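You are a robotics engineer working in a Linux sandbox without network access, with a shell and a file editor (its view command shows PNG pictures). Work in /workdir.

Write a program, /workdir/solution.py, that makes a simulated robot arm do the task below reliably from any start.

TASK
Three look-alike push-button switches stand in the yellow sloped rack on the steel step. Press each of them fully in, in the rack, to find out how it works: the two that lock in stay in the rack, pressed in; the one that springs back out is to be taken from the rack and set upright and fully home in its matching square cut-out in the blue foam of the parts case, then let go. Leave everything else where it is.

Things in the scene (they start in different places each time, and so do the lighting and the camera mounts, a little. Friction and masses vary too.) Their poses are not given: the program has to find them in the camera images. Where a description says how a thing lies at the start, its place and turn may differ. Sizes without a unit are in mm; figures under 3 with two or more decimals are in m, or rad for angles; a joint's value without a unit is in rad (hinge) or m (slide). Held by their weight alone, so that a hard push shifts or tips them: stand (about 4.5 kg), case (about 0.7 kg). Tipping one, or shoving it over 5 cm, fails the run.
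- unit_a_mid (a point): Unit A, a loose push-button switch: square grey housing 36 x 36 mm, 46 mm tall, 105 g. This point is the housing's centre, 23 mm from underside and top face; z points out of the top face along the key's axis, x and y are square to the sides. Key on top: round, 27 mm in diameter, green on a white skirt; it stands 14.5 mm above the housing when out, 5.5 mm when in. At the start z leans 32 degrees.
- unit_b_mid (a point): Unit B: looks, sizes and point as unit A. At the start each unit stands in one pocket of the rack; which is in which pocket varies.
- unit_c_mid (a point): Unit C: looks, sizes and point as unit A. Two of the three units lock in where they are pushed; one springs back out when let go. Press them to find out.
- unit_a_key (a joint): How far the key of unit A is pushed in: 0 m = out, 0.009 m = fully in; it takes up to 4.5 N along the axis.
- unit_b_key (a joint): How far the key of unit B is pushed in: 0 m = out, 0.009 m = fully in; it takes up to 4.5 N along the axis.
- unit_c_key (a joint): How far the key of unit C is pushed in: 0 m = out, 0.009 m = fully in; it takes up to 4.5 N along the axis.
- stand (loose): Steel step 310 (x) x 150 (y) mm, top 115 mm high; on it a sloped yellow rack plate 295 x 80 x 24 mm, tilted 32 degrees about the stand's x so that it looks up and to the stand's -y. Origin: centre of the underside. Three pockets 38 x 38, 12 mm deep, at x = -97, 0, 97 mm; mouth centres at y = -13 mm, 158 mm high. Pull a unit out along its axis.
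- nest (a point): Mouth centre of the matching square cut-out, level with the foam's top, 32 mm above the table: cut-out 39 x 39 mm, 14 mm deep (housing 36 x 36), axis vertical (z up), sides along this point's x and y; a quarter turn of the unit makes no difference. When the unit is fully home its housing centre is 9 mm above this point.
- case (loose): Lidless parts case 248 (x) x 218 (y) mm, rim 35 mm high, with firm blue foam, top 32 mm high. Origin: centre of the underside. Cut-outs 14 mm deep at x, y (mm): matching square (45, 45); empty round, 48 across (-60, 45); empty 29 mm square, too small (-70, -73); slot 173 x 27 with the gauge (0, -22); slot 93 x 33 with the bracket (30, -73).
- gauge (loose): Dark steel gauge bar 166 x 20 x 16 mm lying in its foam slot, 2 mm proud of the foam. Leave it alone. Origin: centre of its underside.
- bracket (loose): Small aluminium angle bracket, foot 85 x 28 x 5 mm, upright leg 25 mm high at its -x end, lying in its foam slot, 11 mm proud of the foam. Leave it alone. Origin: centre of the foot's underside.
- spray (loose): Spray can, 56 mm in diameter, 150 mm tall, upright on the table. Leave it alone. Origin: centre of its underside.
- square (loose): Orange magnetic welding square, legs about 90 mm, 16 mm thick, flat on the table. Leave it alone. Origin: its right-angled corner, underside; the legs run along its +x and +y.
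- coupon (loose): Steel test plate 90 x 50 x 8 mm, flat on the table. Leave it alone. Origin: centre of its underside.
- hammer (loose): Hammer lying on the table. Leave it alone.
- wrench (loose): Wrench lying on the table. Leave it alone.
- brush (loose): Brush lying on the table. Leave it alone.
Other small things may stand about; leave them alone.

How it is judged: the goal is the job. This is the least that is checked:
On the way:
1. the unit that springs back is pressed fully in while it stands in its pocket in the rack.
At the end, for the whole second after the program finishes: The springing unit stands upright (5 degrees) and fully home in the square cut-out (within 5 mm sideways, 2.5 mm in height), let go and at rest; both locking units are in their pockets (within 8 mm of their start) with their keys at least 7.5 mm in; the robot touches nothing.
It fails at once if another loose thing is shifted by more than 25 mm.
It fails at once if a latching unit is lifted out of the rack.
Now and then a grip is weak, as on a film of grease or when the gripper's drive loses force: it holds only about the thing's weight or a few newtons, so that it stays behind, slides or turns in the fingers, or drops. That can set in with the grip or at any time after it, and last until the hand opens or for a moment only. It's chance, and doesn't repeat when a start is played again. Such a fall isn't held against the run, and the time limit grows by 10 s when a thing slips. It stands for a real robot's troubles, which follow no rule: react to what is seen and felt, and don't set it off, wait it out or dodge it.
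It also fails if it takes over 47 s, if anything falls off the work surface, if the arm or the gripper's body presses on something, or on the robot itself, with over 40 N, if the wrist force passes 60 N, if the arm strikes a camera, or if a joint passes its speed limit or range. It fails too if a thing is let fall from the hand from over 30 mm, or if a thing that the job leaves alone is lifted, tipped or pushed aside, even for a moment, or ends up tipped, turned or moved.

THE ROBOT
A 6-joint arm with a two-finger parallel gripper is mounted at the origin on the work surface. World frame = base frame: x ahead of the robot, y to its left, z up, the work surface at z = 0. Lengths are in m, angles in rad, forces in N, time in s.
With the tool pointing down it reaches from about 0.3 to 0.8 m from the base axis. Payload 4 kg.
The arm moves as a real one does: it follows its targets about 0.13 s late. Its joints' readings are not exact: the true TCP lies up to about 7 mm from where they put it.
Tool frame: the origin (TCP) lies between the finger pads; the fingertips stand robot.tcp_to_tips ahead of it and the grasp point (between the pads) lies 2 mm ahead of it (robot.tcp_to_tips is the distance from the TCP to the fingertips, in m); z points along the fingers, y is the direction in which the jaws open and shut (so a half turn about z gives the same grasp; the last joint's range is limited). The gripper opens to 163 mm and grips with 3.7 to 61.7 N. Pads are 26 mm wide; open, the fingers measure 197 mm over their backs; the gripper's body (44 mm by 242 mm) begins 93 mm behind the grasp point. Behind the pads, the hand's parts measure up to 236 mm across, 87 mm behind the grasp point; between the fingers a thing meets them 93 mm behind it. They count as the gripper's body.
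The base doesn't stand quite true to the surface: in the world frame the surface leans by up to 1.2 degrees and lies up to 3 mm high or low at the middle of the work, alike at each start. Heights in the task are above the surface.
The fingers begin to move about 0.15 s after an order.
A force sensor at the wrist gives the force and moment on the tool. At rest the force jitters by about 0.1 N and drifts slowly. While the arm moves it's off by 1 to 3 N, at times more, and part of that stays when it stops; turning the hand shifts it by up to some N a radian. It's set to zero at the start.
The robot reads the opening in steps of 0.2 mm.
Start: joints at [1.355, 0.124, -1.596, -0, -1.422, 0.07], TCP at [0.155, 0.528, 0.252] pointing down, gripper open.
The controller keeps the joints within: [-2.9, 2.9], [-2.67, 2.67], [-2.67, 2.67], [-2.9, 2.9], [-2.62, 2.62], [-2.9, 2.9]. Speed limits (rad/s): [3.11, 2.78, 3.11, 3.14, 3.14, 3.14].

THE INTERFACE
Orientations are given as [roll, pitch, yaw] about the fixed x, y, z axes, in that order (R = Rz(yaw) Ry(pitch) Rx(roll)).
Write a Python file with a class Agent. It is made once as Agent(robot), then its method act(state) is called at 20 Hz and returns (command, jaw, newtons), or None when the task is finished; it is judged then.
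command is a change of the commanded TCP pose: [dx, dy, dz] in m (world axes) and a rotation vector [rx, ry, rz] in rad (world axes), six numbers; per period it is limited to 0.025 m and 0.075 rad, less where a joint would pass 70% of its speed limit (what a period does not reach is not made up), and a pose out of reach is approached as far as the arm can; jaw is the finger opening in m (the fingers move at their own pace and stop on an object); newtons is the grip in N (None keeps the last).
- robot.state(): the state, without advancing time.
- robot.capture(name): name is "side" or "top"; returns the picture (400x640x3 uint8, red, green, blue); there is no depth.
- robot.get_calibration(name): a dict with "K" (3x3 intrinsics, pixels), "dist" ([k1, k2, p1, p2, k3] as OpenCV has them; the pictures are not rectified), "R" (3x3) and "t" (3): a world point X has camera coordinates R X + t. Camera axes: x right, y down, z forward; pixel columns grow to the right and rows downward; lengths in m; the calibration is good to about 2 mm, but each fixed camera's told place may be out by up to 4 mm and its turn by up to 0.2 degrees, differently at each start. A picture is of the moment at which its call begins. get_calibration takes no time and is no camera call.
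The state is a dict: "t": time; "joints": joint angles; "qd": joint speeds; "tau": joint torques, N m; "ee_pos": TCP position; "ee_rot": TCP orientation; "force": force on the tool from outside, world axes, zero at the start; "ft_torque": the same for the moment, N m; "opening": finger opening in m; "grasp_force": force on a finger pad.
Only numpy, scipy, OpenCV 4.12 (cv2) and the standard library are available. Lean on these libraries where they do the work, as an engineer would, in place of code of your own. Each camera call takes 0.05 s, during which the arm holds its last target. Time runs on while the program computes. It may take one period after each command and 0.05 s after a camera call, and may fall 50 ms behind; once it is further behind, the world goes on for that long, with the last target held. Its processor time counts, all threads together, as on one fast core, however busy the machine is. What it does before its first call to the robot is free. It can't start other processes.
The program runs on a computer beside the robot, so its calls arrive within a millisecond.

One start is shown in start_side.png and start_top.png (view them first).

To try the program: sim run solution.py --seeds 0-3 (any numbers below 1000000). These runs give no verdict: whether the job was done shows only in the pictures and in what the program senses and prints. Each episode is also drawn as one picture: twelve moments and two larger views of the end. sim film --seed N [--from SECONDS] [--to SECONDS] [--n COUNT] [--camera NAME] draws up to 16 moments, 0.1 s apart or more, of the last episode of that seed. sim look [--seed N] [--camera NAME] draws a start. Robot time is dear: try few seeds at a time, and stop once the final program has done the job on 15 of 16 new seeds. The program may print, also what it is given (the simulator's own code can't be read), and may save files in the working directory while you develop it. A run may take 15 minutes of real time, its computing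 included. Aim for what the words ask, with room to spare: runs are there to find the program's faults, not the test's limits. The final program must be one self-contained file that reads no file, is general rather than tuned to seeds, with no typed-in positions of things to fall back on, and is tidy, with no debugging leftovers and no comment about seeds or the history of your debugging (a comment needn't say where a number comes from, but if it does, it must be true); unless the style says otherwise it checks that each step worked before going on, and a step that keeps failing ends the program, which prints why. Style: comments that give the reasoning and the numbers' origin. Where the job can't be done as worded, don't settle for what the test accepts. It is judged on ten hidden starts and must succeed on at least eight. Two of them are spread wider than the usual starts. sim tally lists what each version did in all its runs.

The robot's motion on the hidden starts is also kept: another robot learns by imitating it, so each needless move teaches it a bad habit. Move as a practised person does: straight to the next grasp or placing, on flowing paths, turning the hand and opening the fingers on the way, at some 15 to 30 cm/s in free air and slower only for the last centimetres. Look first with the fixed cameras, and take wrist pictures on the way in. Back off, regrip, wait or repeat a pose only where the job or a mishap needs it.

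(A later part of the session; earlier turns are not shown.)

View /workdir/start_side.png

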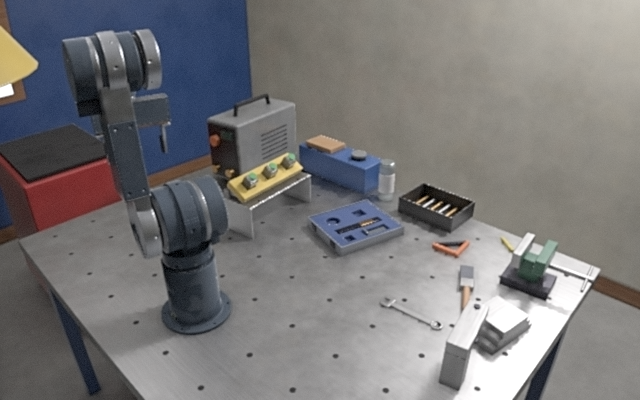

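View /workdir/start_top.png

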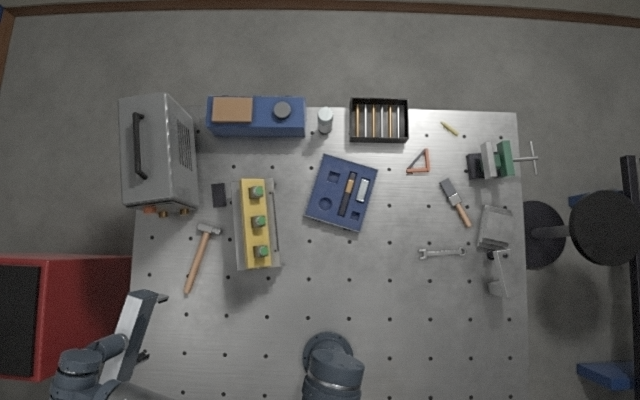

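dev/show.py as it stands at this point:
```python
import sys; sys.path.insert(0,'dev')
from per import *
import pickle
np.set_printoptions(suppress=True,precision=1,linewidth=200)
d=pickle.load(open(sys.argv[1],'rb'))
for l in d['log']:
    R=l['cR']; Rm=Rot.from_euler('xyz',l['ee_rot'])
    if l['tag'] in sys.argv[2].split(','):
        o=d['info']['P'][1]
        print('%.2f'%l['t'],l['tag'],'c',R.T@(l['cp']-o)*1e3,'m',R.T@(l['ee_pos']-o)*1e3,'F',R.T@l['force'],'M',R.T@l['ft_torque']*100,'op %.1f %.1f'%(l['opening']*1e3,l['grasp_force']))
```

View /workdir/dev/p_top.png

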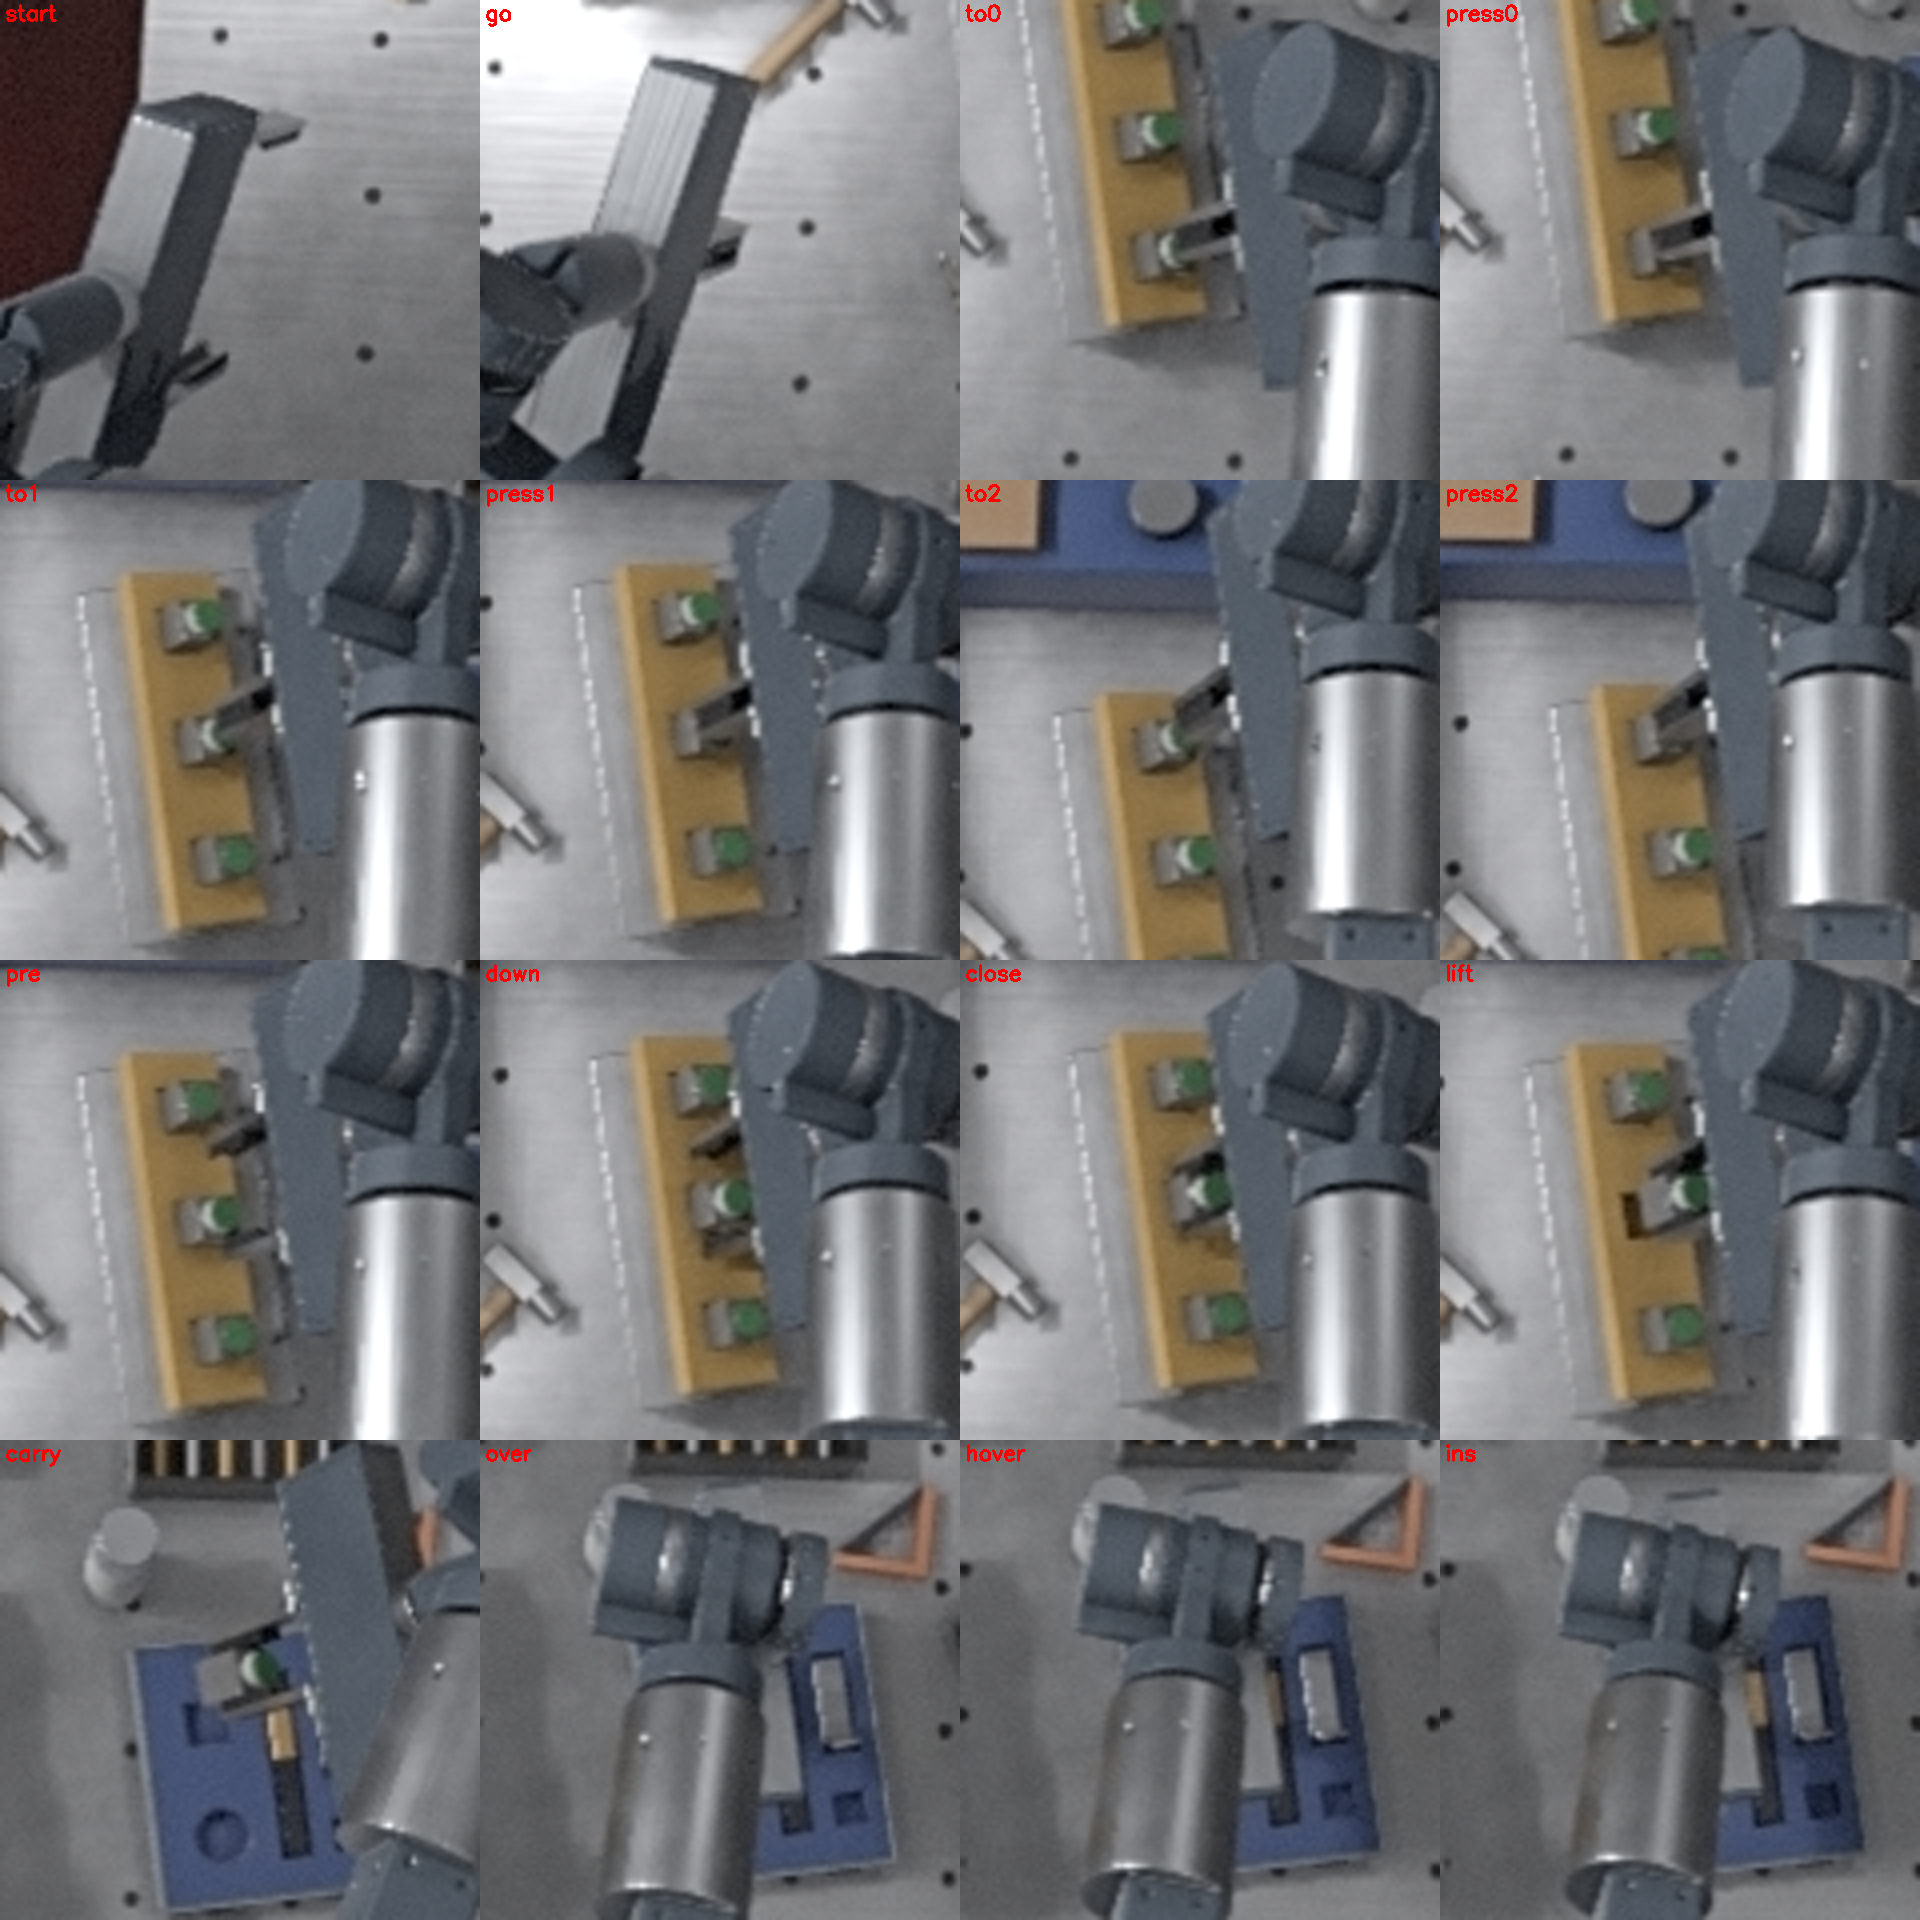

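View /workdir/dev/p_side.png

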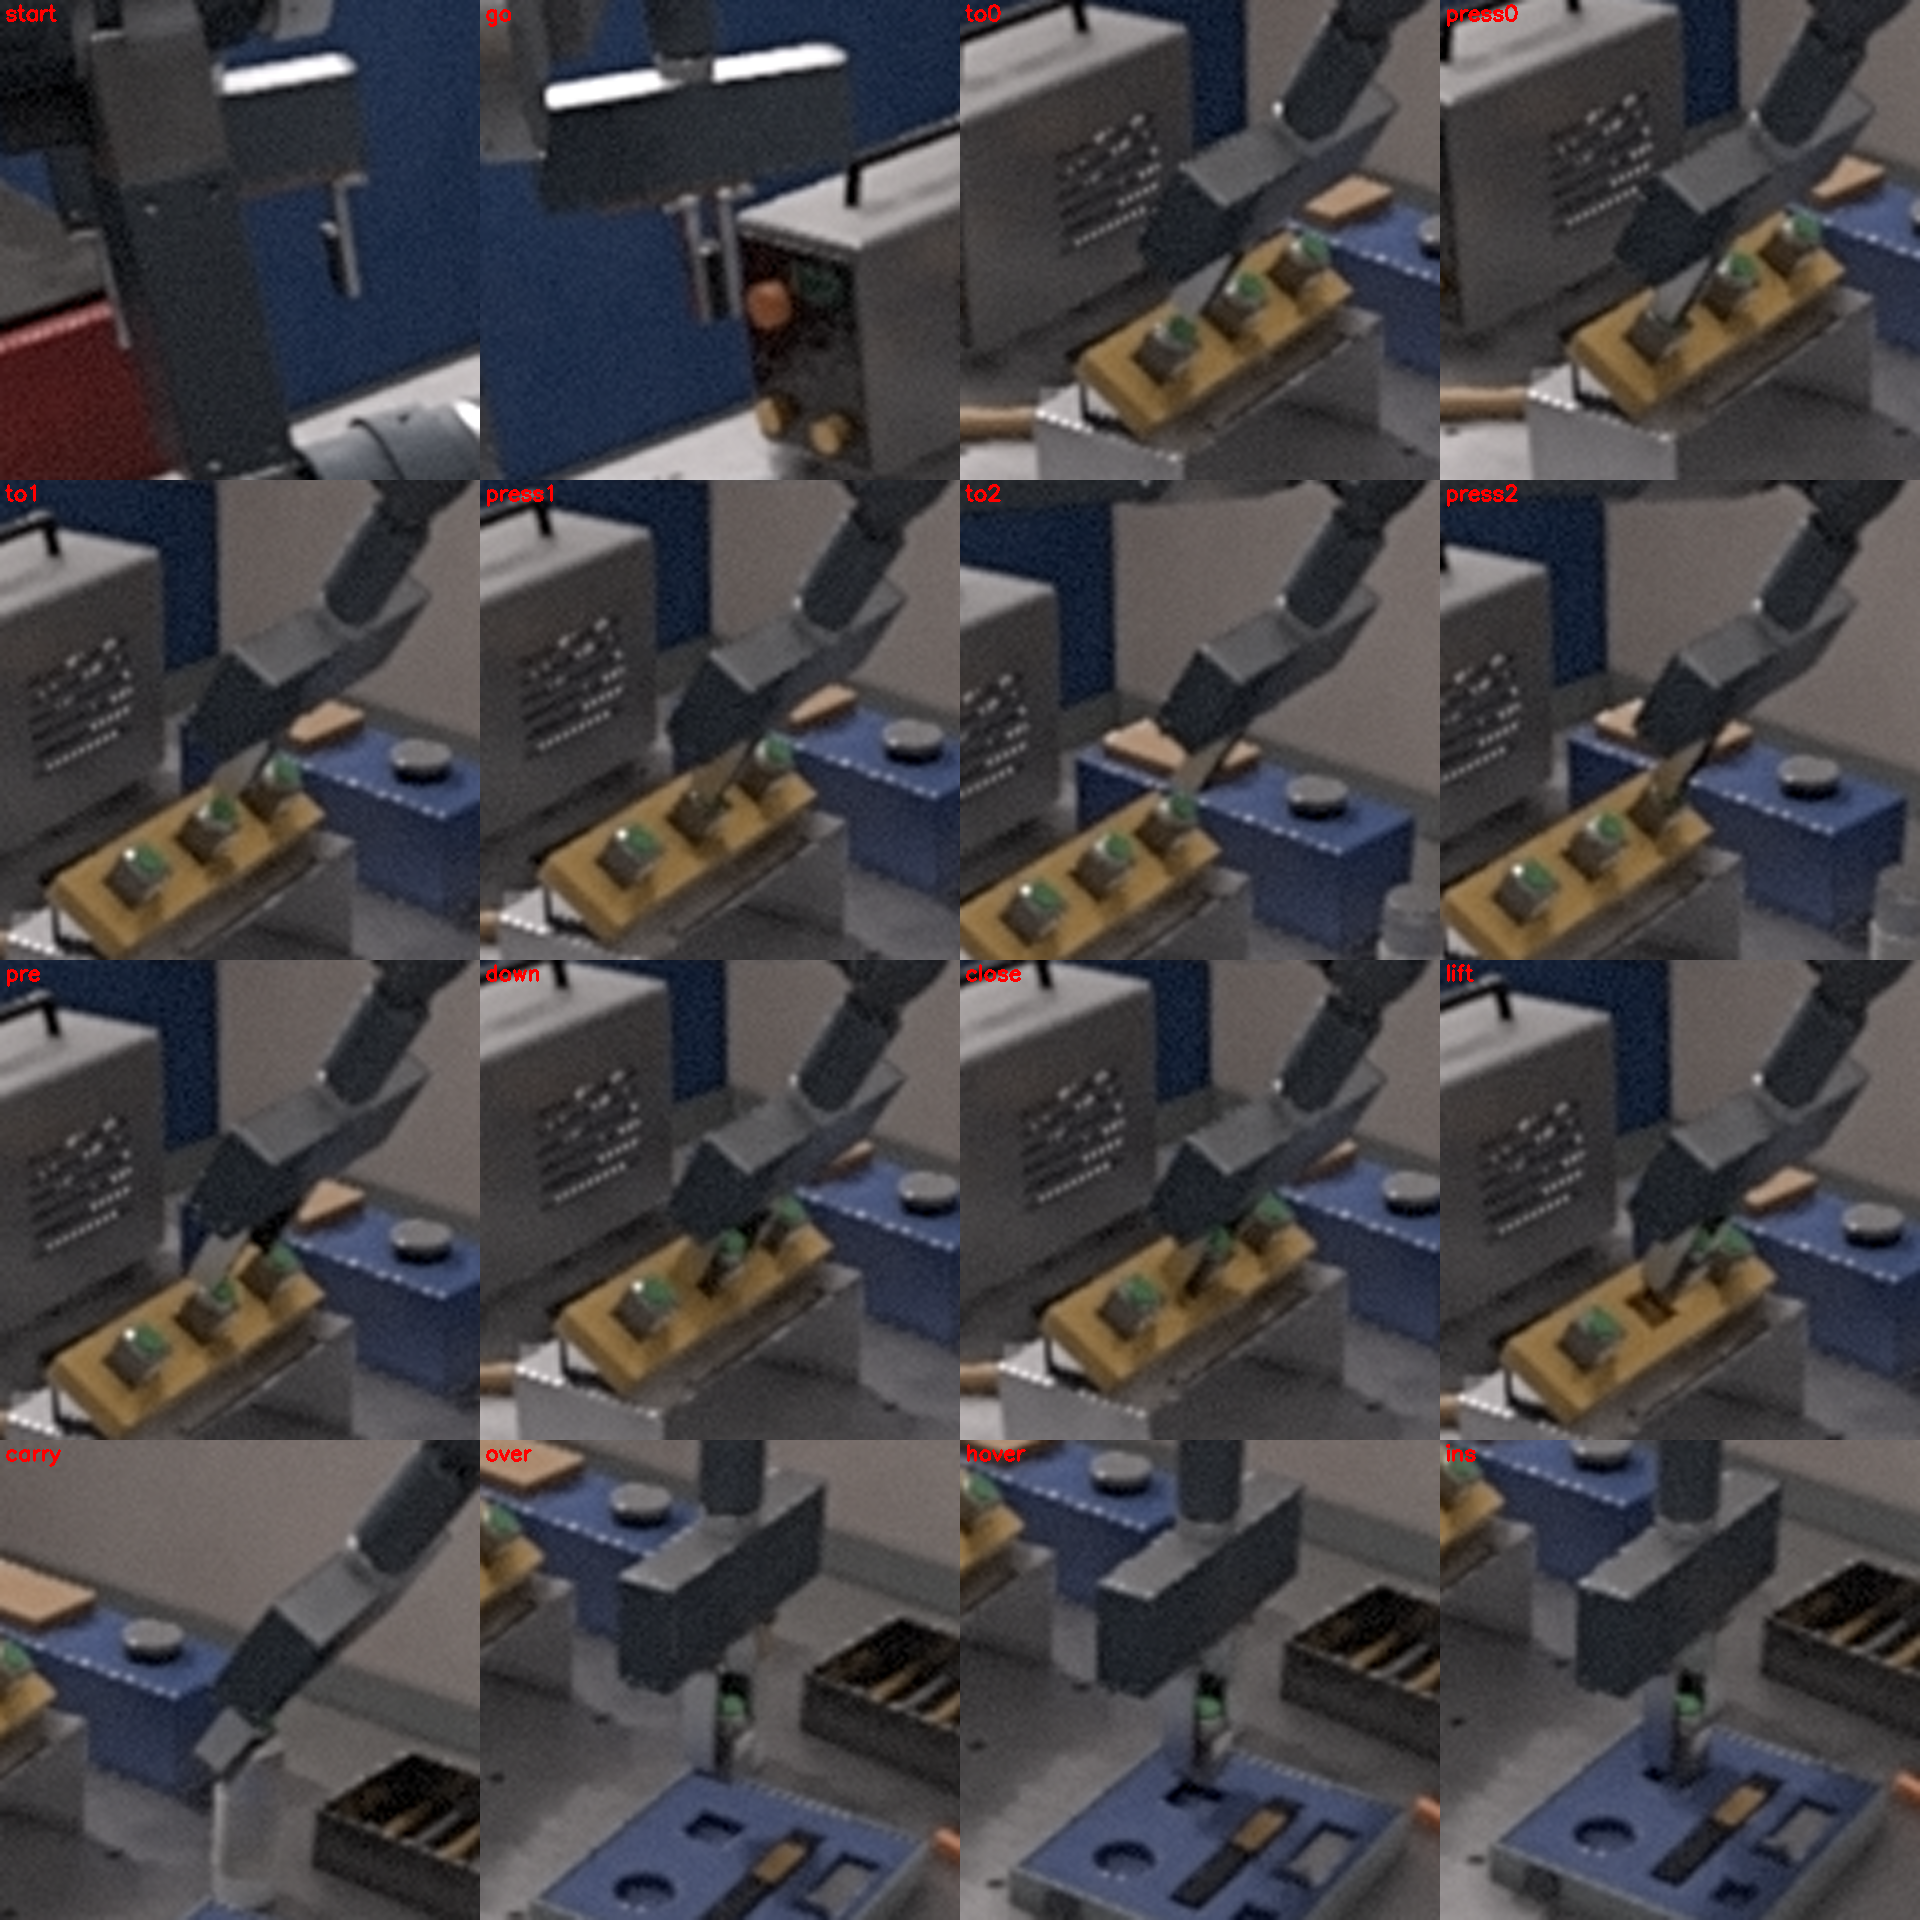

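```bash
cd /workdir; python3 dev/show.py dev/ex2.pkl back2,down,close,lift,hover,ins | cut -c1-150 | sed 's/  */ /g'; python3 dev/show.py dev/ex2.pkl go,pre | awk '{print $1,$(NF-1)}' | tr '\n' ';'
```

```text
16.25 back2 c [-0.2 96.7 -5.7] m [ 0.7 97. -8.2] F [ 3.3 -5.3 -22. ] M [139.3 16.4 5.9] op 0.5 11.0
16.30 back2 c [-0.2 96.7 -6.2] m [ 0.7 97. -8.2] F [ 3.3 -5.3 -22.1] M [141.5 17.2 5.7] op 0.5 11.0
16.35 back2 c [-0.2 96.7 -7.3] m [ 0.7 97. -8.2] F [ 3.3 -5.1 -22.1] M [142.3 15.4 4.5] op 0.5 11.0
16.40 back2 c [-0.2 96.7 -8.6] m [ 0.7 97. -8.2] F [ 3.2 -5.2 -22. ] M [142.2 16.5 4.2] op 0.5 11.0
16.45 back2 c [ -0.2 96.7 -10. ] m [ 0.7 97. -8.2] F [ 3.2 -5.3 -22.1] M [141.4 16.7 5. ] op 0.5 11.0
16.50 back2 c [ -0.2 96.7 -11. ] m [ 0.7 97. -8.2] F [ 2.5 -3.5 -21.2] M [105.2 7.9 5.2] op 0.5 10.6
16.55 back2 c [ -0.2 96.7 -11.5] m [ 0.8 96.9 -8.2] F [ 1.1 -1.3 -17. ] M [ 50.8 -23. 1.9] op 0.5 8.5
16.60 back2 c [ -0.2 96.7 -11.6] m [ 0.8 96.9 -8.3] F [ -0.9 -0.2 -10.3] M [ 19.7 -69.3 -2.1] op 0.5 5.1
16.65 back2 c [ -0.2 96.7 -11.6] m [ 0.9 96.8 -8.4] F [-1.4 0.6 -7.5] M [ -1.2 -79.7 -2.3] op 0.5 3.8
16.70 back2 c [ -0.2 96.7 -11.6] m [ 0.9 96.8 -8.4] F [-1.2 0.9 -7.3] M [-10.3 -78.8 -2.6] op 0.5 3.7
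16.75 back2 c [ -0.2 96.7 -11.6] m [ 0.9 96.7 -8.4] F [-1.4 1.1 -7.5] M [-13.6 -78. -3.1] op 0.5 3.7
16.80 back2 c [ -0.2 96.7 -11.6] m [ 0.9 96.7 -8.4] F [-1.4 1.2 -7.5] M [-15.4 -79.2 -1.4] op 0.5 3.7
16.85 back2 c [ -0.2 96.7 -11.6] m [ 0.9 96.7 -8.4] F [-1.5 1.3 -7.5] M [-13.2 -78.2 -2.2] op 0.5 3.8
16.90 back2 c [ -0.2 96.7 -11.6] m [ 0.9 96.7 -8.4] F [-1.4 1.3 -7.6] M [-14.7 -80.5 -2.6] op 0.5 3.8
16.95 back2 c [ -0.2 96.7 -11.8] m [ 0.9 96.7 -8.4] F [-1.5 1.3 -7.4] M [-15.5 -78.7 -1.7] op 0.5 3.8
17.00 back2 c [ -0.2 96.7 -12.9] m [ 0.9 96.7 -8.4] F [-1.8 1.4 -7. ] M [-16.4 -80. -1.2] op 0.5 3.5
17.05 back2 c [ -0.2 96.7 -15.3] m [ 1.1 96.5 -8.5] F [-1.4 1.2 -3.5] M [-14.6 -78.3 -1.7] op 0.5 1.8
17.10 back2 c [ -0.2 96.7 -18.7] m [ 1.5 95.8 -8.9] F [0.8 0.6 1.1] M [ 1.3 -43.9 -0.6] op 0.5 0.0
17.15 back2 c [ -0.2 96.7 -22.9] m [ 1.8 95.3 -10.4] F [ 0.2 -0.7 1.1] M [ 1.7 -43.1 -0.8] op 0.5 0.0
17.20 back2 c [ -0.2 96.7 -27. ] m [ 1.8 95.3 -13.3] F [-0.1 -0.7 1.1] M [ 2. -43.9 1. ] op 0.5 0.0
17.25 back2 c [ -0.2 96.7 -30.4] m [ 1.6 95.8 -17.3] F [0.6 0.5 1.1] M [ -0.3 -43.7 -0.9] op 0.5 0.0
17.30 back2 c [ -0.2 96.7 -32.8] m [ 1.4 96.4 -21.9] F [ 0.4 0.3 -0.2] M [ 0.8 -44.7 0.1] op 0.5 0.0
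17.35 back2 c [ -0.2 96.7 -33.9] m [ 1.3 97. -26.4] F [1.3 0.3 1.2] M [ 1.2 -45. -1. ] op 0.5 0.0
17.40 back2 c [ -0.2 96.7 -34.1] m [ 1.3 97.5 -30.2] F [ 0.5 0.4 -0.3] M [ 0.3 -42.2 0.7] op 0.5 0.0
17.45 back2 c [ -0.2 96.7 -34.1] m [ 1.1 97.7 -32.7] F [-0.4 0.5 0.6] M [ 1.2 -43.3 -0.7] op 0.5 0.0
17.50 back2 c [ -0.2 96.7 -34.1] m [ 1. 97.6 -34. ] F [-0.5 0.4 0.2] M [ 0.2 -44.6 0.7] op 0.5 0.0
17.55 back2 c [ -0.2 96.7 -34.1] m [ 0.9 97.4 -34.3] F [0. 0.3 0.3] M [ 2.2 -44.3 1.2] op 0.5 0.0
17.60 back2 c [ -0.2 96.7 -34.1] m [ 0.9 97.2 -34.4] F [-0. 0.4 0.1] M [ -0.1 -43.7 0.2] op 0.5 0.0
18.95 down c [ -0. 0. -33.9] m [ 1.3 0.8 -35.4] F [0.2 0.4 0.3] M [ 0.6 -45.1 -1. ] op 65.9 0.0
19.00 down c [ -0. 0. -33.5] m [ 1.2 0.7 -35.1] F [-0. 0.3 0.6] M [ 0.5 -46.4 0.2] op 65.9 0.0
19.05 down c [ -0. 0. -32.5] m [ 1. 0.5 -34.8] F [ 0.1 -0.1 0.3] M [ 3.1 -43.6 1. ] op 65.9 0.0
19.10 down c [ -0. 0. -30.6] m [ 0.7 0.5 -34.3] F [-0.1 0.3 -0. ] M [ 0.3 -43.3 -0.5] op 65.9 0.0
19.15 down c [ -0. 0. -28.] m [ 0.3 0.5 -33.7] F [ 0.1 0.3 -0.3] M [ 0.4 -44.2 -0.6] op 65.9 0.0
19.20 down c [ -0. -0. -24.5] m [ -0.5 0.6 -32.6] F [-0.2 -0.4 -0.5] M [ 1.2 -44.7 -0.5] op 65.9 0.0
19.25 down c [ -0. 0. -20.4] m [ -1.2 0.7 -30.6] F [-0.4 -0.1 -0.9] M [ 1.4 -45. 0.3] op 65.9 0.0
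19.30 down c [ 0. 0. -15.6] m [ -1.6 0.6 -27.6] F [-0.4 0.3 -0.7] M [ -0.1 -45.2 -0.4] op 65.9 0.0
19.35 down c [ -0. 0. -10.4] m [ -1.7 0.4 -23.5] F [-0.2 -0.4 -0.3] M [ 1.4 -43.5 -2. ] op 65.9 0.0
19.40 down c [ 0. 0. -5.] m [ -1.8 0.2 -18.7] F [ 0.1 -0.1 0.5] M [ 0.5 -42.8 -0.2] op 65.9 0.0
19.45 down c [0. 0. 0.4] m [ -1.5 -0. -13.3] F [ 0. -0.2 0.8] M [ -0.4 -43.8 -0.8] op 65.9 0.0
19.50 down c [-0. 0. 5.6] m [-0.9 -0.1 -7.7] F [-0.8 0.8 0.6] M [ -0.3 -43.7 -0.2] op 65.9 0.0
19.55 down c [ 0. 0. 10.4] m [-0.5 -0.2 -2. ] F [-0.1 0.8 0.7] M [ 0.1 -43. 0.2] op 65.9 0.0
19.60 down c [ 0. 0. 14.5] m [-0.2 -0.3 3.4] F [-1. -0.2 0.1] M [ 0.5 -43.5 1.3] op 65.9 0.0
19.65 down c [ 0. -0. 18.] m [ 0.1 -0.3 8.4] F [-0.6 0.8 0.1] M [ 0.8 -43.6 -0.3] op 65.9 0.0
19.70 down c [ 0. -0. 20.6] m [ 0.3 -0.4 12.8] F [-0.2 -0.2 0.6] M [ -0.6 -44.7 -0.2] op 65.9 0.0
19.75 down c [ 0. -0. 22.5] m [ 0.4 -0.4 16.5] F [ 0.5 -0.4 0.3] M [ 2.8 -43.4 1.7] op 65.9 0.0
19.80 down c [ 0. -0. 23.5] m [ 0.5 -0.3 19.4] F [ 0. 0.2 -0. ] M [ 0.6 -44.5 0.2] op 65.9 0.0
19.85 down c [ 0. 0. 23.9] m [ 0.6 -0.3 21.5] F [-0.4 -0.4 0.3] M [ 1.5 -43.9 -0.7] op 65.9 0.0
19.90 down c [ 0. 0. 24.] m [ 0.6 -0.2 22.7] F [ 0.3 -0.5 0.7] M [ 1.4 -44.5 -0.1] op 65.9 0.0
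19.95 down c [ 0. 0. 24.] m [ 0.7 -0. 23.2] F [-0.1 0.4 0.6] M [ 0.3 -42.9 -0.8] op 65.9 0.0
20.00 down c [ 0. 0. 24.] m [ 0.8 0.2 23.3] F [-0.1 0.1 0. ] M [ 0.1 -42.7 0.1] op 65.9 0.0
20.05 down c [ 0. 0. 24.] m [ 0.8 0.3 23.3] F [ 0.1 0.2 -0. ] M [ -0.2 -44.7 0.4] op 65.9 0.0
20.10 down c [ 0. 0. 24.] m [ 0.8 0.3 23.3] F [-0.1 0.2 0.3] M [ 2.5 -44.4 -0.6] op 65.9 0.0
20.15 down c [ 0. 0. 24.] m [ 0.8 0.4 23.3] F [-0.1 0.2 0.3] M [ 0.7 -43.7 1.2] op 65.9 0.0
20.20 down c [ 0. 0. 24.] m [ 0.8 0.4 23.4] F [0.1 0.2 0.2] M [ 0.8 -44.8 -0.1] op 65.9 0.0
20.35 close c [ 0. 0. 24.] m [ 0.8 0.4 23.4] F [-0.1 0.1 0.2] M [ 0.7 -44.7 0.6] op 65.9 0.0
20.40 close c [ 0. -0. 24.] m [ 0.8 0.4 23.4] F [0.1 0.2 0.2] M [ 0.8 -44.2 0.2] op 65.9 0.0
20.45 close c [ 0. -0. 24.] m [ 0.8 0.4 23.4] F [0.1 0.1 0.1] M [ -0.4 -43.1 1.5] op 65.9 0.0
20.50 close c [ 0. -0. 24.] m [ 0.8 0.3 23.5] F [0.1 0.1 0.4] M [ 1.1 -43.4 0.1] op 61.8 0.0
20.55 close c [-0. -0. 24.] m [ 0.7 0.2 23.5] F [-0.1 0.1 0.3] M [ 0.4 -43.1 0.8] op 53.8 0.0
20.60 close c [-0. -0. 24.] m [ 0.7 0.1 23.6] F [ 0.3 0.3 -0.1] M [ 18.8 -46.6 0. ] op 44.7 0.8
20.65 close c [-0. -0. 24.] m [ 0.8 -0.5 23.7] F [ 1.2 -9.9 -6.4] M [222.6 -31.9 8.8] op 42.5 5.0
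20.70 close c [-0. -0.5 24. ] m [ 0.8 -0.8 23.8] F [ 3.6 -9.7 -7.9] M [226.7 19.6 15.1] op 40.7 5.1
20.75 close c [-0. -1. 24.] m [ 0.8 -0.9 23.9] F [ 4.8 -9.8 -9.7] M [227.1 43.3 15. ] op 39.8 5.1
20.80 close c [-0. -1.5 24. ] m [ 0.7 -1.1 24.1] F [ 3.4 -9.8 -9.8] M [224.5 15.2 12.8] op 39.3 5.0
20.85 close c [-0. -2. 24.] m [ 0.5 -1.6 24.5] F [ 2.1 -9.9 -9.5] M [224.6 -2.9 11.9] op 38.3 5.0
20.90 close c [-0. -2.5 24. ] m [ 0.4 -2.2 24.9] F [ 1.4 -10.3 -9.8] M [223.3 -11.9 10.4] op 36.9 5.0
20.95 close c [-0. -3. 24.] m [ 0.4 -2.7 25.1] F [ 0.7 -1.7 -7.2] M [ 55.4 -29.8 8.3] op 36.0 5.0
21.00 close c [-0. -3.2 24. ] m [ 0.4 -2.8 25.1] F [ 1. -0.8 -3.6] M [ 32.2 -32. 5.8] op 36.0 5.0
21.05 close c [-0. -3.3 24. ] m [ 0.4 -2.9 25. ] F [ 1.4 0.5 -1.7] M [ -0.5 -22.5 2.5] op 36.0 5.0
21.10 close c [-0. -3.3 24. ] m [ 0.4 -2.9 25. ] F [ 0.1 0.9 -0.7] M [ -7.6 -47.1 0.9] op 36.0 5.0
21.15 close c [-0. -3.2 24. ] m [ 0.5 -3.2 25. ] F [-0.4 -0.1 0.9] M [ 0.8 -53.2 -0.5] op 36.0 5.0
21.20 close c [-0. -3.2 24. ] m [ 0.6 -3.3 24.9] F [-0.3 -0.1 1. ] M [ 2.2 -53.9 1.2] op 36.0 5.0
21.25 close c [-0. -3.2 24. ] m [ 0.6 -3.3 24.8] F [-0.3 0.1 1.1] M [ 0.2 -54.1 -0.2] op 36.0 5.0
21.30 close c [-0. -3.3 24. ] m [ 0.7 -3.3 24.7] F [-0.1 0.1 1.2] M [ 1. -53.9 -0.2] op 36.0 5.0
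21.35 close c [-0. -3.3 24. ] m [ 0.8 -3.3 24.5] F [-0.2 0.1 1. ] M [ 1.5 -54. 0.4] op 36.0 5.0
21.40 close c [-0. -3.3 24. ] m [ 0.9 -3.2 24.4] F [-0.5 0.2 1.1] M [ -0.3 -52.9 1.3] op 36.0 5.0
21.45 close c [-0. -3.3 24. ] m [ 1. -3.2 24.3] F [-0.5 -0. 0.9] M [ 1.5 -52.1 -0.4] op 36.0 5.0
21.50 close c [-0. -3.3 24. ] m [ 1. -3.2 24.2] F [-0.4 0.4 1. ] M [ 0.1 -52.8 -1.9] op 36.0 5.0
21.55 close c [-0. -3.3 24. ] m [ 1.1 -3.2 24.1] F [-0.4 0.2 1. ] M [ 0.7 -53.1 -0.6] op 36.0 5.0
21.60 close c [-0. -3.3 24. ] m [ 1.1 -3.1 24. ] F [-0.3 -0. 0.9] M [ 1.2 -52.9 0.2] op 36.0 5.0
21.65 close c [-0. -3.3 24. ] m [ 1.1 -3.1 24. ] F [-0.4 -0. 0.9] M [ 1. -54.2 -0.7] op 36.0 5.0
21.70 close c [-0. -3.3 24. ] m [ 1.1 -3.1 24. ] F [-0.4 0.2 0.7] M [ -0.1 -53.1 -0. ] op 36.0 5.0
21.75 close c [-0. -3.3 24. ] m [ 1.1 -3.1 24. ] F [-0.4 0.1 0.9] M [ 0.6 -54.8 -0.4] op 36.0 5.0
21.80 close c [-0. -3.3 24. ] m [ 1.1 -3.1 23.9] F [-0.5 0.1 0.9] M [ 0.3 -53. -0.3] op 36.0 5.0
21.85 close c [-0. -3.3 24. ] m [ 1.1 -3.1 23.9] F [-0.5 0.2 0.8] M [ 1. -53.6 -1.6] op 35.8 29.9
21.90 close c [-0. -3.3 24. ] m [ 1.2 -3.1 23.9] F [-0.5 0.2 0.8] M [ 0.1 -53.6 -0.5] op 35.8 29.9
21.95 close c [-0. -3.3 24. ] m [ 1.2 -3.1 23.9] F [-0.5 0.2 1. ] M [ -0.3 -52.9 0.4] op 35.8 29.9
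22.00 close c [-0. -3.3 24. ] m [ 1.2 -3.1 23.9] F [-0.4 0.2 0.8] M [ 1. -51.6 0.5] op 35.8 29.9
22.05 close c [-0. -3.3 24. ] m [ 1.2 -3.1 23.9] F [-0.6 0.3 0.9] M [ 1.2 -54. 0.8] op 35.8 29.9
22.10 close c [-0. -3.3 24. ] m [ 1.2 -3.1 23.9] F [-0.5 0.2 0.9] M [ 1.1 -53.6 0.2] op 35.8 29.9
22.15 close c [-0. -3.3 24. ] m [ 1.2 -3.1 23.9] F [-0.5 0.2 0.9] M [ 0.7 -54. -0.5] op 35.8 29.9
22.20 close c [-0. -3.3 24. ] m [ 1.2 -3.1 23.9] F [-0.4 0.1 0.9] M [ 0. -53.6 -0.4] op 35.8 29.9
22.35 lift c [-0. -3.3 24. ] m [ 1.2 -3.1 23.9] F [-0.5 0.2 0.9] M [ 0.2 -53.4 -1.2] op 35.8 29.9
22.40 lift c [-0. -3.3 23.7] m [ 1.2 -3.1 23.9] F [-0.4 0.1 0.8] M [ 1.2 -52.2 -1.3] op 35.8 29.9
22.45 lift c [-0. -3.3 22.9] m [ 1. -3.1 23.8] F [-0.4 0.1 0.9] M [ 0.7 -52.2 -1.4] op 35.8 29.9
22.50 lift c [-0. -3.3 21.7] m [ 0.9 -3.1 23.6] F [-0.6 0. 1.1] M [ 0.2 -52.8 -1.7] op 35.8 29.9
22.55 lift c [-0. -3.3 19.9] m [ 0.6 -3.1 23.3] F [-0.6 0.5 1.1] M [ -2.8 -54.5 0.5] op 35.8 29.9
22.60 lift c [-0. -3.3 17.5] m [ 0.5 -3.8 22.7] F [-1.3 0.2 0.7] M [ -0.4 -53.5 -0. ] op 35.8 29.9
22.65 lift c [-0. -3.3 14.6] m [ 0.5 -4.5 21.6] F [-0.7 -0.3 1. ] M [ 2.1 -55.4 -1.7] op 35.8 29.9
22.70 lift c [-0. -3.3 11.3] m [ 0.7 -4.6 19.5] F [-0.1 -0.1 1. ] M [ 0.5 -52.9 -1.1] op 35.8 29.9
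22.75 lift c [-0. -3.3 7.7] m [ 1. -4.3 16.6] F [-0.5 -0.9 1.2] M [ 1.3 -54.2 -0.3] op 35.8 29.9
22.80 lift c [-0. -3.3 4. ] m [ 1.4 -3.8 13. ] F [-0.4 -0.7 0.8] M [ 1.2 -51.9 0.5] op 35.8 29.9
22.85 lift c [-0. -3.3 0.3] m [ 1.4 -3.3 9. ] F [-0.5 -0.3 1.6] M [ 1.1 -53.6 0.5] op 35.8 29.9
22.90 lift c [-0. -3.3 -3.3] m [ 1.3 -3. 5. ] F [-1.2 -0.5 0.5] M [ -0.2 -53.3 0.3] op 35.8 29.9
22.95 lift c [-0. -3.3 -6.6] m [ 1.3 -2.9 1. ] F [-1. -0.3 1.9] M [ 1.4 -53.4 -1.4] op 35.8 29.9
23.00 lift c [-0. -3.3 -9.5] m [ 1.2 -2.8 -2.7] F [-0.8 -1.1 0.5] M [ -0.1 -53.1 -0.2] op 35.8 29.9
23.05 lift c [ -0. -3.3 -11.9] m [ 1.1 -2.8 -6.1] F [-0.9 -0.5 1.6] M [ 0.7 -53.2 -1.4] op 35.8 29.9
23.10 lift c [ -0. -3.3 -13.7] m [ 1. -2.8 -9.1] F [-0.6 -0.1 0.4] M [ 0.4 -53.5 -0.1] op 35.8 29.9
23.15 lift c [ -0. -3.3 -14.9] m [ 1. -2.8 -11.6] F [-0.3 -0.2 -0.1] M [ 0.8 -53.4 -0.3] op 35.8 29.9
23.20 lift c [ -0. -3.3 -15.7] m [ 0.9 -2.8 -13.5] F [-0.4 0.5 0.6] M [ 0.8 -53.2 -0.8] op 35.8 29.9
23.25 lift c [ -0. -3.3 -16. ] m [ 0.9 -2.8 -14.9] F [-0.7 0.3 0.7] M [ -0.2 -54.2 -0.5] op 35.8 29.9
23.30 lift c [ -0. -3.3 -16. ] m [ 0.8 -2.9 -15.8] F [-0.2 0. 0.7] M [ -0. -54.2 0.4] op 35.8 29.9
23.35 lift c [ -0. -3.3 -16. ] m [ 0.8 -3. -16.2] F [-0.3 0.2 0.7] M [ -0. -53. -0.1] op 35.8 29.9
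23.40 lift c [ -0. -3.3 -16. ] m [ 0.8 -3.1 -16.3] F [-0.1 0.2 1.1] M [ -0.1 -53.6 0.4] op 35.8 29.9
23.45 lift c [ -0. -3.3 -16. ] m [ 0.8 -3.2 -16.2] F [-0.3 0.1 0.8] M [ 1.1 -51.8 -0.3] op 35.8 29.9
23.50 lift c [ -0. -3.3 -16. ] m [ 0.8 -3.2 -16.3] F [-0.2 -0.1 0.7] M [ 0.6 -53. 0.7] op 35.8 29.9
23.55 lift c [ -0. -3.3 -16. ] m [ 0.8 -3.2 -16.3] F [-0.4 0. 1. ] M [ 1.4 -52.5 -0.5] op 35.8 29.9
23.60 lift c [ -0. -3.3 -16. ] m [ 0.8 -3.2 -16.3] F [-0.3 -0.1 0.9] M [ 0.9 -52.5 -0.1] op 35.8 29.9
27.55 hover c [-275. -8.9 88.1] m [-274.8 -8.7 87.1] F [ 0.1 -0.2 0.8] M [0.8 0.5 0.7] op 35.8 29.9
27.60 hover c [-275. -8.9 88.5] m [-274.7 -8.7 87.1] F [-0. -0.1 0.8] M [ 1.9 -1.1 -1.2] op 35.8 29.9
27.65 hover c [-275. -8.9 89.5] m [-274.7 -8.6 87.2] F [ 0. -0.2 0.8] M [ 1. 0.6 -0.8] op 35.8 29.9
27.70 hover c [-275. -8.9 91.1] m [-274.7 -8.5 87.3] F [ 0. -0. 0.6] M [ 1.6 1.4 -1.5] op 35.8 29.9
27.75 hover c [-275. -8.9 93.4] m [-274.7 -8.2 87.6] F [0.6 0. 0.7] M [ 1.6 1.4 -0.4] op 35.8 29.9
27.80 hover c [-275. -8.9 96.3] m [-274.8 -7.9 88.2] F [-0.5 0.4 0.5] M [1.1 0.3 0.3] op 35.8 29.9
27.85 hover c [-275. -8.9 99.5] m [-274.9 -7.6 89.5] F [-0.1 -0.8 0.4] M [ 0.1 1. -0.8] op 35.8 29.9
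27.90 hover c [-275. -8.9 103. ] m [-274.9 -7.6 92. ] F [ 0.5 0.3 -0.2] M [-0. -0.1 -0. ] op 35.8 29.9
27.95 hover c [-275. -8.9 106.5] m [-274.8 -7.7 95.4] F [0.8 0.4 0.7] M [ 0.2 -1. -0.4] op 35.8 29.9
28.00 hover c [-275. -8.9 109.7] m [-274.7 -8.1 99.4] F [0.4 0.9 1.1] M [ 2.1 0.7 -0.9] op 35.8 29.9
28.05 hover c [-275. -8.9 112.6] m [-274.6 -8.5 103.7] F [-1.3 -0.5 1.2] M [ 2. 2. -0.6] op 35.8 29.9
28.10 hover c [-275. -8.9 114.9] m [-274.5 -8.9 107.7] F [ 0.4 -0.2 0.4] M [ 0.9 1.1 -0.3] op 35.8 29.9
28.15 hover c [-275. -8.9 116.5] m [-274.4 -9.2 111.1] F [-0.5 -0.6 1.4] M [1.5 1.3 0.4] op 35.8 29.9
28.20 hover c [-275. -8.9 117.5] m [-274.3 -9.3 113.8] F [-0.1 -0.1 0.9] M [-0.2 -0.2 -0.3] op 35.8 29.9
28.25 hover c [-275. -8.9 117.9] m [-274.3 -9.3 115.7] F [-0.3 0.9 1.3] M [ 1.2 0.7 -0.1] op 35.8 29.9
28.30 hover c [-275. -8.9 118. ] m [-274.4 -9.2 116.8] F [ 0. -0.2 0.9] M [ 0.8 0.2 -0.9] op 35.8 29.9
28.35 hover c [-275. -8.9 118. ] m [-274.4 -9.1 117.2] F [ 0. -0. 0.6] M [ 1.5 -0.5 0.3] op 35.8 29.9
28.40 hover c [-275. -8.9 118. ] m [-274.5 -8.8 117.2] F [0.3 0.4 0.7] M [ 0.3 -0.2 -0.5] op 35.8 29.9
28.45 hover c [-275. -8.9 118. ] m [-274.5 -8.8 117.3] F [0.4 0.1 0.7] M [ 1.1 0.7 -0.1] op 35.8 29.9
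28.50 hover c [-275. -8.9 118. ] m [-274.5 -8.7 117.3] F [0.2 0.1 0.7] M [ 0.2 -0.3 -0.3] op 35.8 29.9
28.55 hover c [-275. -8.9 118. ] m [-274.5 -8.7 117.3] F [ 0.2 -0. 0.7] M [-0. 0.2 0.9] op 35.8 29.9
28.60 hover c [-275. -8.9 118. ] m [-274.5 -8.7 117.3] F [0.2 0. 0.7] M [0.8 0.1 1.2] op 35.8 29.9
28.75 ins c [-275. -8.9 118.5] m [-274.5 -8.7 117.3] F [0.3 0.1 0.8] M [-0.4 0.9 0.4] op 35.8 29.9
28.80 ins c [-275. -8.9 119. ] m [-274.6 -8.6 117.3] F [0.1 0.2 0.7] M [ 0.5 -0.4 0.4] op 35.8 29.9
28.85 ins c [-275. -8.9 119.5] m [-274.6 -8.4 117.3] F [0.3 0.1 0.6] M [-0.3 -0.3 0.8] op 35.8 29.9
28.90 ins c [-275. -8.9 120. ] m [-274.7 -8.2 117.3] F [ 0.3 -0. 0.6] M [ 1.8 -0.8 0.1] op 35.8 29.9
28.95 ins c [-275. -8.9 120.5] m [-274.7 -8.2 117.7] F [0.2 0.1 0.6] M [ 0.5 -0.5 -0.3] op 35.8 29.9
29.00 ins c [-275. -8.9 121. ] m [-274.6 -8.3 118.2] F [0.1 0.4 0.5] M [-0.3 -0.7 -0.5] op 35.8 29.9
29.05 ins c [-275. -8.9 121.5] m [-274.6 -8.4 118.9] F [-0.4 0.4 0.6] M [ 2.2 0.6 -0.9] op 35.8 29.9
29.10 ins c [-275. -8.9 122. ] m [-274.6 -8.5 119.6] F [-0.2 0.3 0.9] M [-0.2 -0.4 0.5] op 35.8 29.9
29.15 ins c [-275. -8.9 122.5] m [-274.6 -8.6 120.3] F [0.1 0.2 0.6] M [0.1 0.3 0.6] op 35.8 29.9
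29.20 ins c [-275. -8.9 123. ] m [-274.5 -8.7 120.9] F [-0.1 -0.2 0.4] M [0.7 1.1 0.7] op 35.8 29.9
29.25 ins c [-275. -8.9 123.5] m [-274.5 -8.7 121.5] F [-0.1 0.1 0.5] M [3.1 0.4 0.5] op 35.8 29.9
29.30 ins c [-275. -8.9 124. ] m [-274.5 -8.7 122. ] F [-0.1 -0. 1. ] M [-0.2 -1.8 -0.8] op 35.8 29.9
29.35 ins c [-275. -8.9 124.5] m [-274.5 -8.7 122.5] F [0.1 0. 0.6] M [ 0.9 0.4 -0.9] op 35.8 29.9
29.40 ins c [-275. -8.9 125. ] m [-274.5 -8.7 123. ] F [0.1 0.2 0.7] M [-0.4 -0.8 -1.5] op 35.8 29.9
29.45 ins c [-275. -8.9 125.5] m [-274.5 -8.7 123.5] F [0.1 0.4 0.6] M [ 0.4 -0.6 -0.1] op 35.8 29.9
29.50 ins c [-275. -8.9 126. ] m [-274.5 -8.7 124. ] F [0.3 0.5 0.5] M [-0.3 -1.1 -0.6] op 35.8 29.9
29.55 ins c [-275. -8.9 126.5] m [-274.5 -8.7 124.5] F [0.2 0.5 0.6] M [ 1.3 0.2 -0.5] op 35.8 29.9
29.60 ins c [-275. -8.9 127. ] m [-274.5 -8.7 125. ] F [-0.1 0. 0.7] M [-0.1 0. 0.1] op 35.8 29.9
29.65 ins c [-275. -8.9 127.5] m [-274.5 -8.7 125.5] F [-0.1 0.1 0.3] M [ 0.9 -1.5 -0.4] op 35.8 29.9
29.70 ins c [-275. -8.9 128. ] m [-274.5 -8.7 126. ] F [ 0.4 -0. 0.6] M [ 2.3 -0.3 -1.1] op 35.8 29.9
29.75 ins c [-275. -8.9 128.5] m [-274.5 -8.7 126.5] F [ 0.4 -0.2 0.8] M [ 0.2 -0.7 0.6] op 35.8 29.9
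29.80 ins c [-275. -8.9 129. ] m [-274.5 -8.7 127. ] F [ 0.1 -0.2 0.9] M [-0.2 0.8 -0.9] op 35.8 29.9
29.85 ins c [-275. -8.9 129.5] m [-274.5 -8.7 127.5] F [ 0.2 -0. 1. ] M [-0.2 -0.6 -0.5] op 35.8 29.9
29.90 ins c [-275. -8.9 130. ] m [-274.5 -8.7 128. ] F [ 0. -0.5 0.9] M [ 0.1 0.8 -0.8] op 35.8 29.9
29.95 ins c [-275. -8.9 130.5] m [-274.5 -8.7 128.5] F [-0.2 -0.5 0.7] M [-0.1 0.3 -0.5] op 35.8 29.9
30.00 ins c [-275. -8.9 131. ] m [-274.5 -8.7 129. ] F [-0.2 -0.2 0.7] M [-0.5 -0.5 -0.1] op 35.8 29.9
30.05 ins c [-275. -8.9 131.5] m [-274.5 -8.7 129.5] F [-0. 0.1 0.7] M [ 1.4 -0.8 -0.3] op 35.8 29.9
30.10 ins c [-275. -8.9 132. ] m [-274.5 -8.7 130. ] F [-0.1 -0.1 1.1] M [ 1.1 -0.1 1.1] op 35.8 29.9
30.15 ins c [-275. -8.9 132.5] m [-274.5 -8.7 130.5] F [ 0.2 -0.2 0.6] M [ 0.9 1.2 -1.3] op 35.8 29.9
30.20 ins c [-275. -8.9 133. ] m [-274.5 -8.7 131. ] F [ 0.3 -0.1 0.9] M [1.2 0.2 0.9] op 35.8 29.9
30.25 ins c [-275. -8.9 133.5] m [-274.5 -8.7 131.5] F [ 0.5 -0.1 0.8] M [ 0.8 0.5 -0.6] op 35.8 29.9
30.30 ins c [-275. -8.9 134. ] m [-274.5 -8.7 132. ] F [0.4 0.3 1. ] M [1.5 0.1 0.5] op 35.8 29.9
30.35 ins c [-275. -8.9 134.5] m [-274.5 -8.7 132.5] F [ 0.1 -0.2 0.7] M [ 0.5 -0. -0.5] op 35.8 29.9
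30.40 ins c [-275. -8.9 135. ] m [-274.5 -8.7 133. ] F [0.2 0.2 0.9] M [ 0.7 -0.4 -0.5] op 35.8 29.9
30.45 ins c [-275. -8.9 135.5] m [-274.5 -8.7 133.5] F [0. 0.1 0.8] M [ 1.3 1. -0.2] op 35.8 29.9
30.50 ins c [-275. -8.9 136. ] m [-274.5 -8.7 134. ] F [0.1 0. 0.8] M [-0. 0.2 -1.3] op 35.8 29.9
30.55 ins c [-275. -8.9 136.5] m [-274.5 -8.7 134.5] F [0.4 0.2 0.8] M [ 0.3 0.7 -0.7] op 35.8 29.9
30.60 ins c [-275. -8.9 137. ] m [-274.5 -8.7 135. ] F [0.4 0.4 1.1] M [0.7 0.5 1.2] op 35.8 29.9
30.65 ins c [-275. -8.9 137.5] m [-274.5 -8.7 135.5] F [ 0.1 -0.4 0.7] M [ 0. 1.2 -0.5] op 35.8 29.9
30.70 ins c [-275. -8.9 138. ] m [-274.5 -8.7 136. ] F [ 0.2 -0.5 0.8] M [ 0.6 0.3 -0.9] op 35.8 29.9
30.75 ins c [-275. -8.9 138.5] m [-274.5 -8.7 136.5] F [0.2 0. 0.7] M [ 1.3 -0.2 -0.5] op 35.8 29.9
30.80 ins c [-275. -8.9 139. ] m [-274.6 -8.6 136.7] F [ 1.4 -2.6 -13.7] M [37.2 28. -1.4] op 35.8 29.9
30.85 ins c [-275. -8.9 139. ] m [-274.6 -8.6 136.7] F [ 1.9 -3.3 -15.6] M [54.6 33.9 -1.6] op 35.8 29.9
30.90 ins c [-275. -8.9 139. ] m [-274.6 -8.6 136.7] F [ 1.8 -4.1 -16.4] M [69.5 37.4 -2.1] op 35.8 29.9
30.95 ins c [-275. -8.9 139. ] m [-274.6 -8.6 136.7] F [ 2. -4.1 -16.3] M [71.4 38.9 -1.4] op 35.8 29.9
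31.00 ins c [-275. -8.9 139. ] m [-274.6 -8.6 136.7] F [ 2.1 -4. -16.4] M [72.2 38. -2.6] op 35.8 29.9
31.05 ins c [-275. -8.9 139. ] m [-274.6 -8.5 136.7] F [ 1.2 -3.3 -15.3] M [60.6 24.8 0.5] op 35.8 29.9
31.10 ins c [-275. -8.9 139. ] m [-274.7 -8.4 136.7] F [ 0.9 -3.4 -15. ] M [61.2 16.2 0.8] op 35.8 29.9
31.15 ins c [-275. -8.9 139. ] m [-274.7 -8.3 136.7] F [ 1.2 -3.5 -15.1] M [61.6 16.8 0.5] op 35.8 29.9
31.20 ins c [-275. -8.9 139. ] m [-274.7 -8.3 136.7] F [ 1. -3.5 -15. ] M [61.8 16.3 -0. ] op 35.8 29.9
0.15 163.4;0.20 163.4;0.25 163.4;0.30 159.0;0.35 151.2;0.40 142.0;0.45 132.4;0.50 122.7;0.55 112.8;0.60 103.0;0.65 93.1;0.70 83.2;0.75 73.4;0.80 63.5;0.85 53.8;0.90 43.8;0.95 33.9;1.00 24.2;1.05 14.3;1.10 5.6;1.15 1.9;1.20 0.7;1.25 0.5;1.30 0.5;1.35 0.5;1.40 0.5;1.45 0.5;1.50 0.5;1.55 0.5;1.60 0.5;1.65 0.5;1.70 0.5;1.75 0.5;1.80 0.5;1.85 0.5;17.65 0.5;17.70 0.5;17.75 0.5;17.80 4.7;17.85 12.7;17.90 21.8;17.95 31.5;18.00 41.2;18.05 51.0;18.10 60.0;18.15 63.9;18.20 65.2;18.25 65.8;18.30 65.9;18.35 65.9;18.40 65.9;18.45 65.9;18.50 65.9;18.55 65.9;18.60 65.9;18.65 65.9;18.70 65.9;18.75 65.9;18.80 65.9;
```

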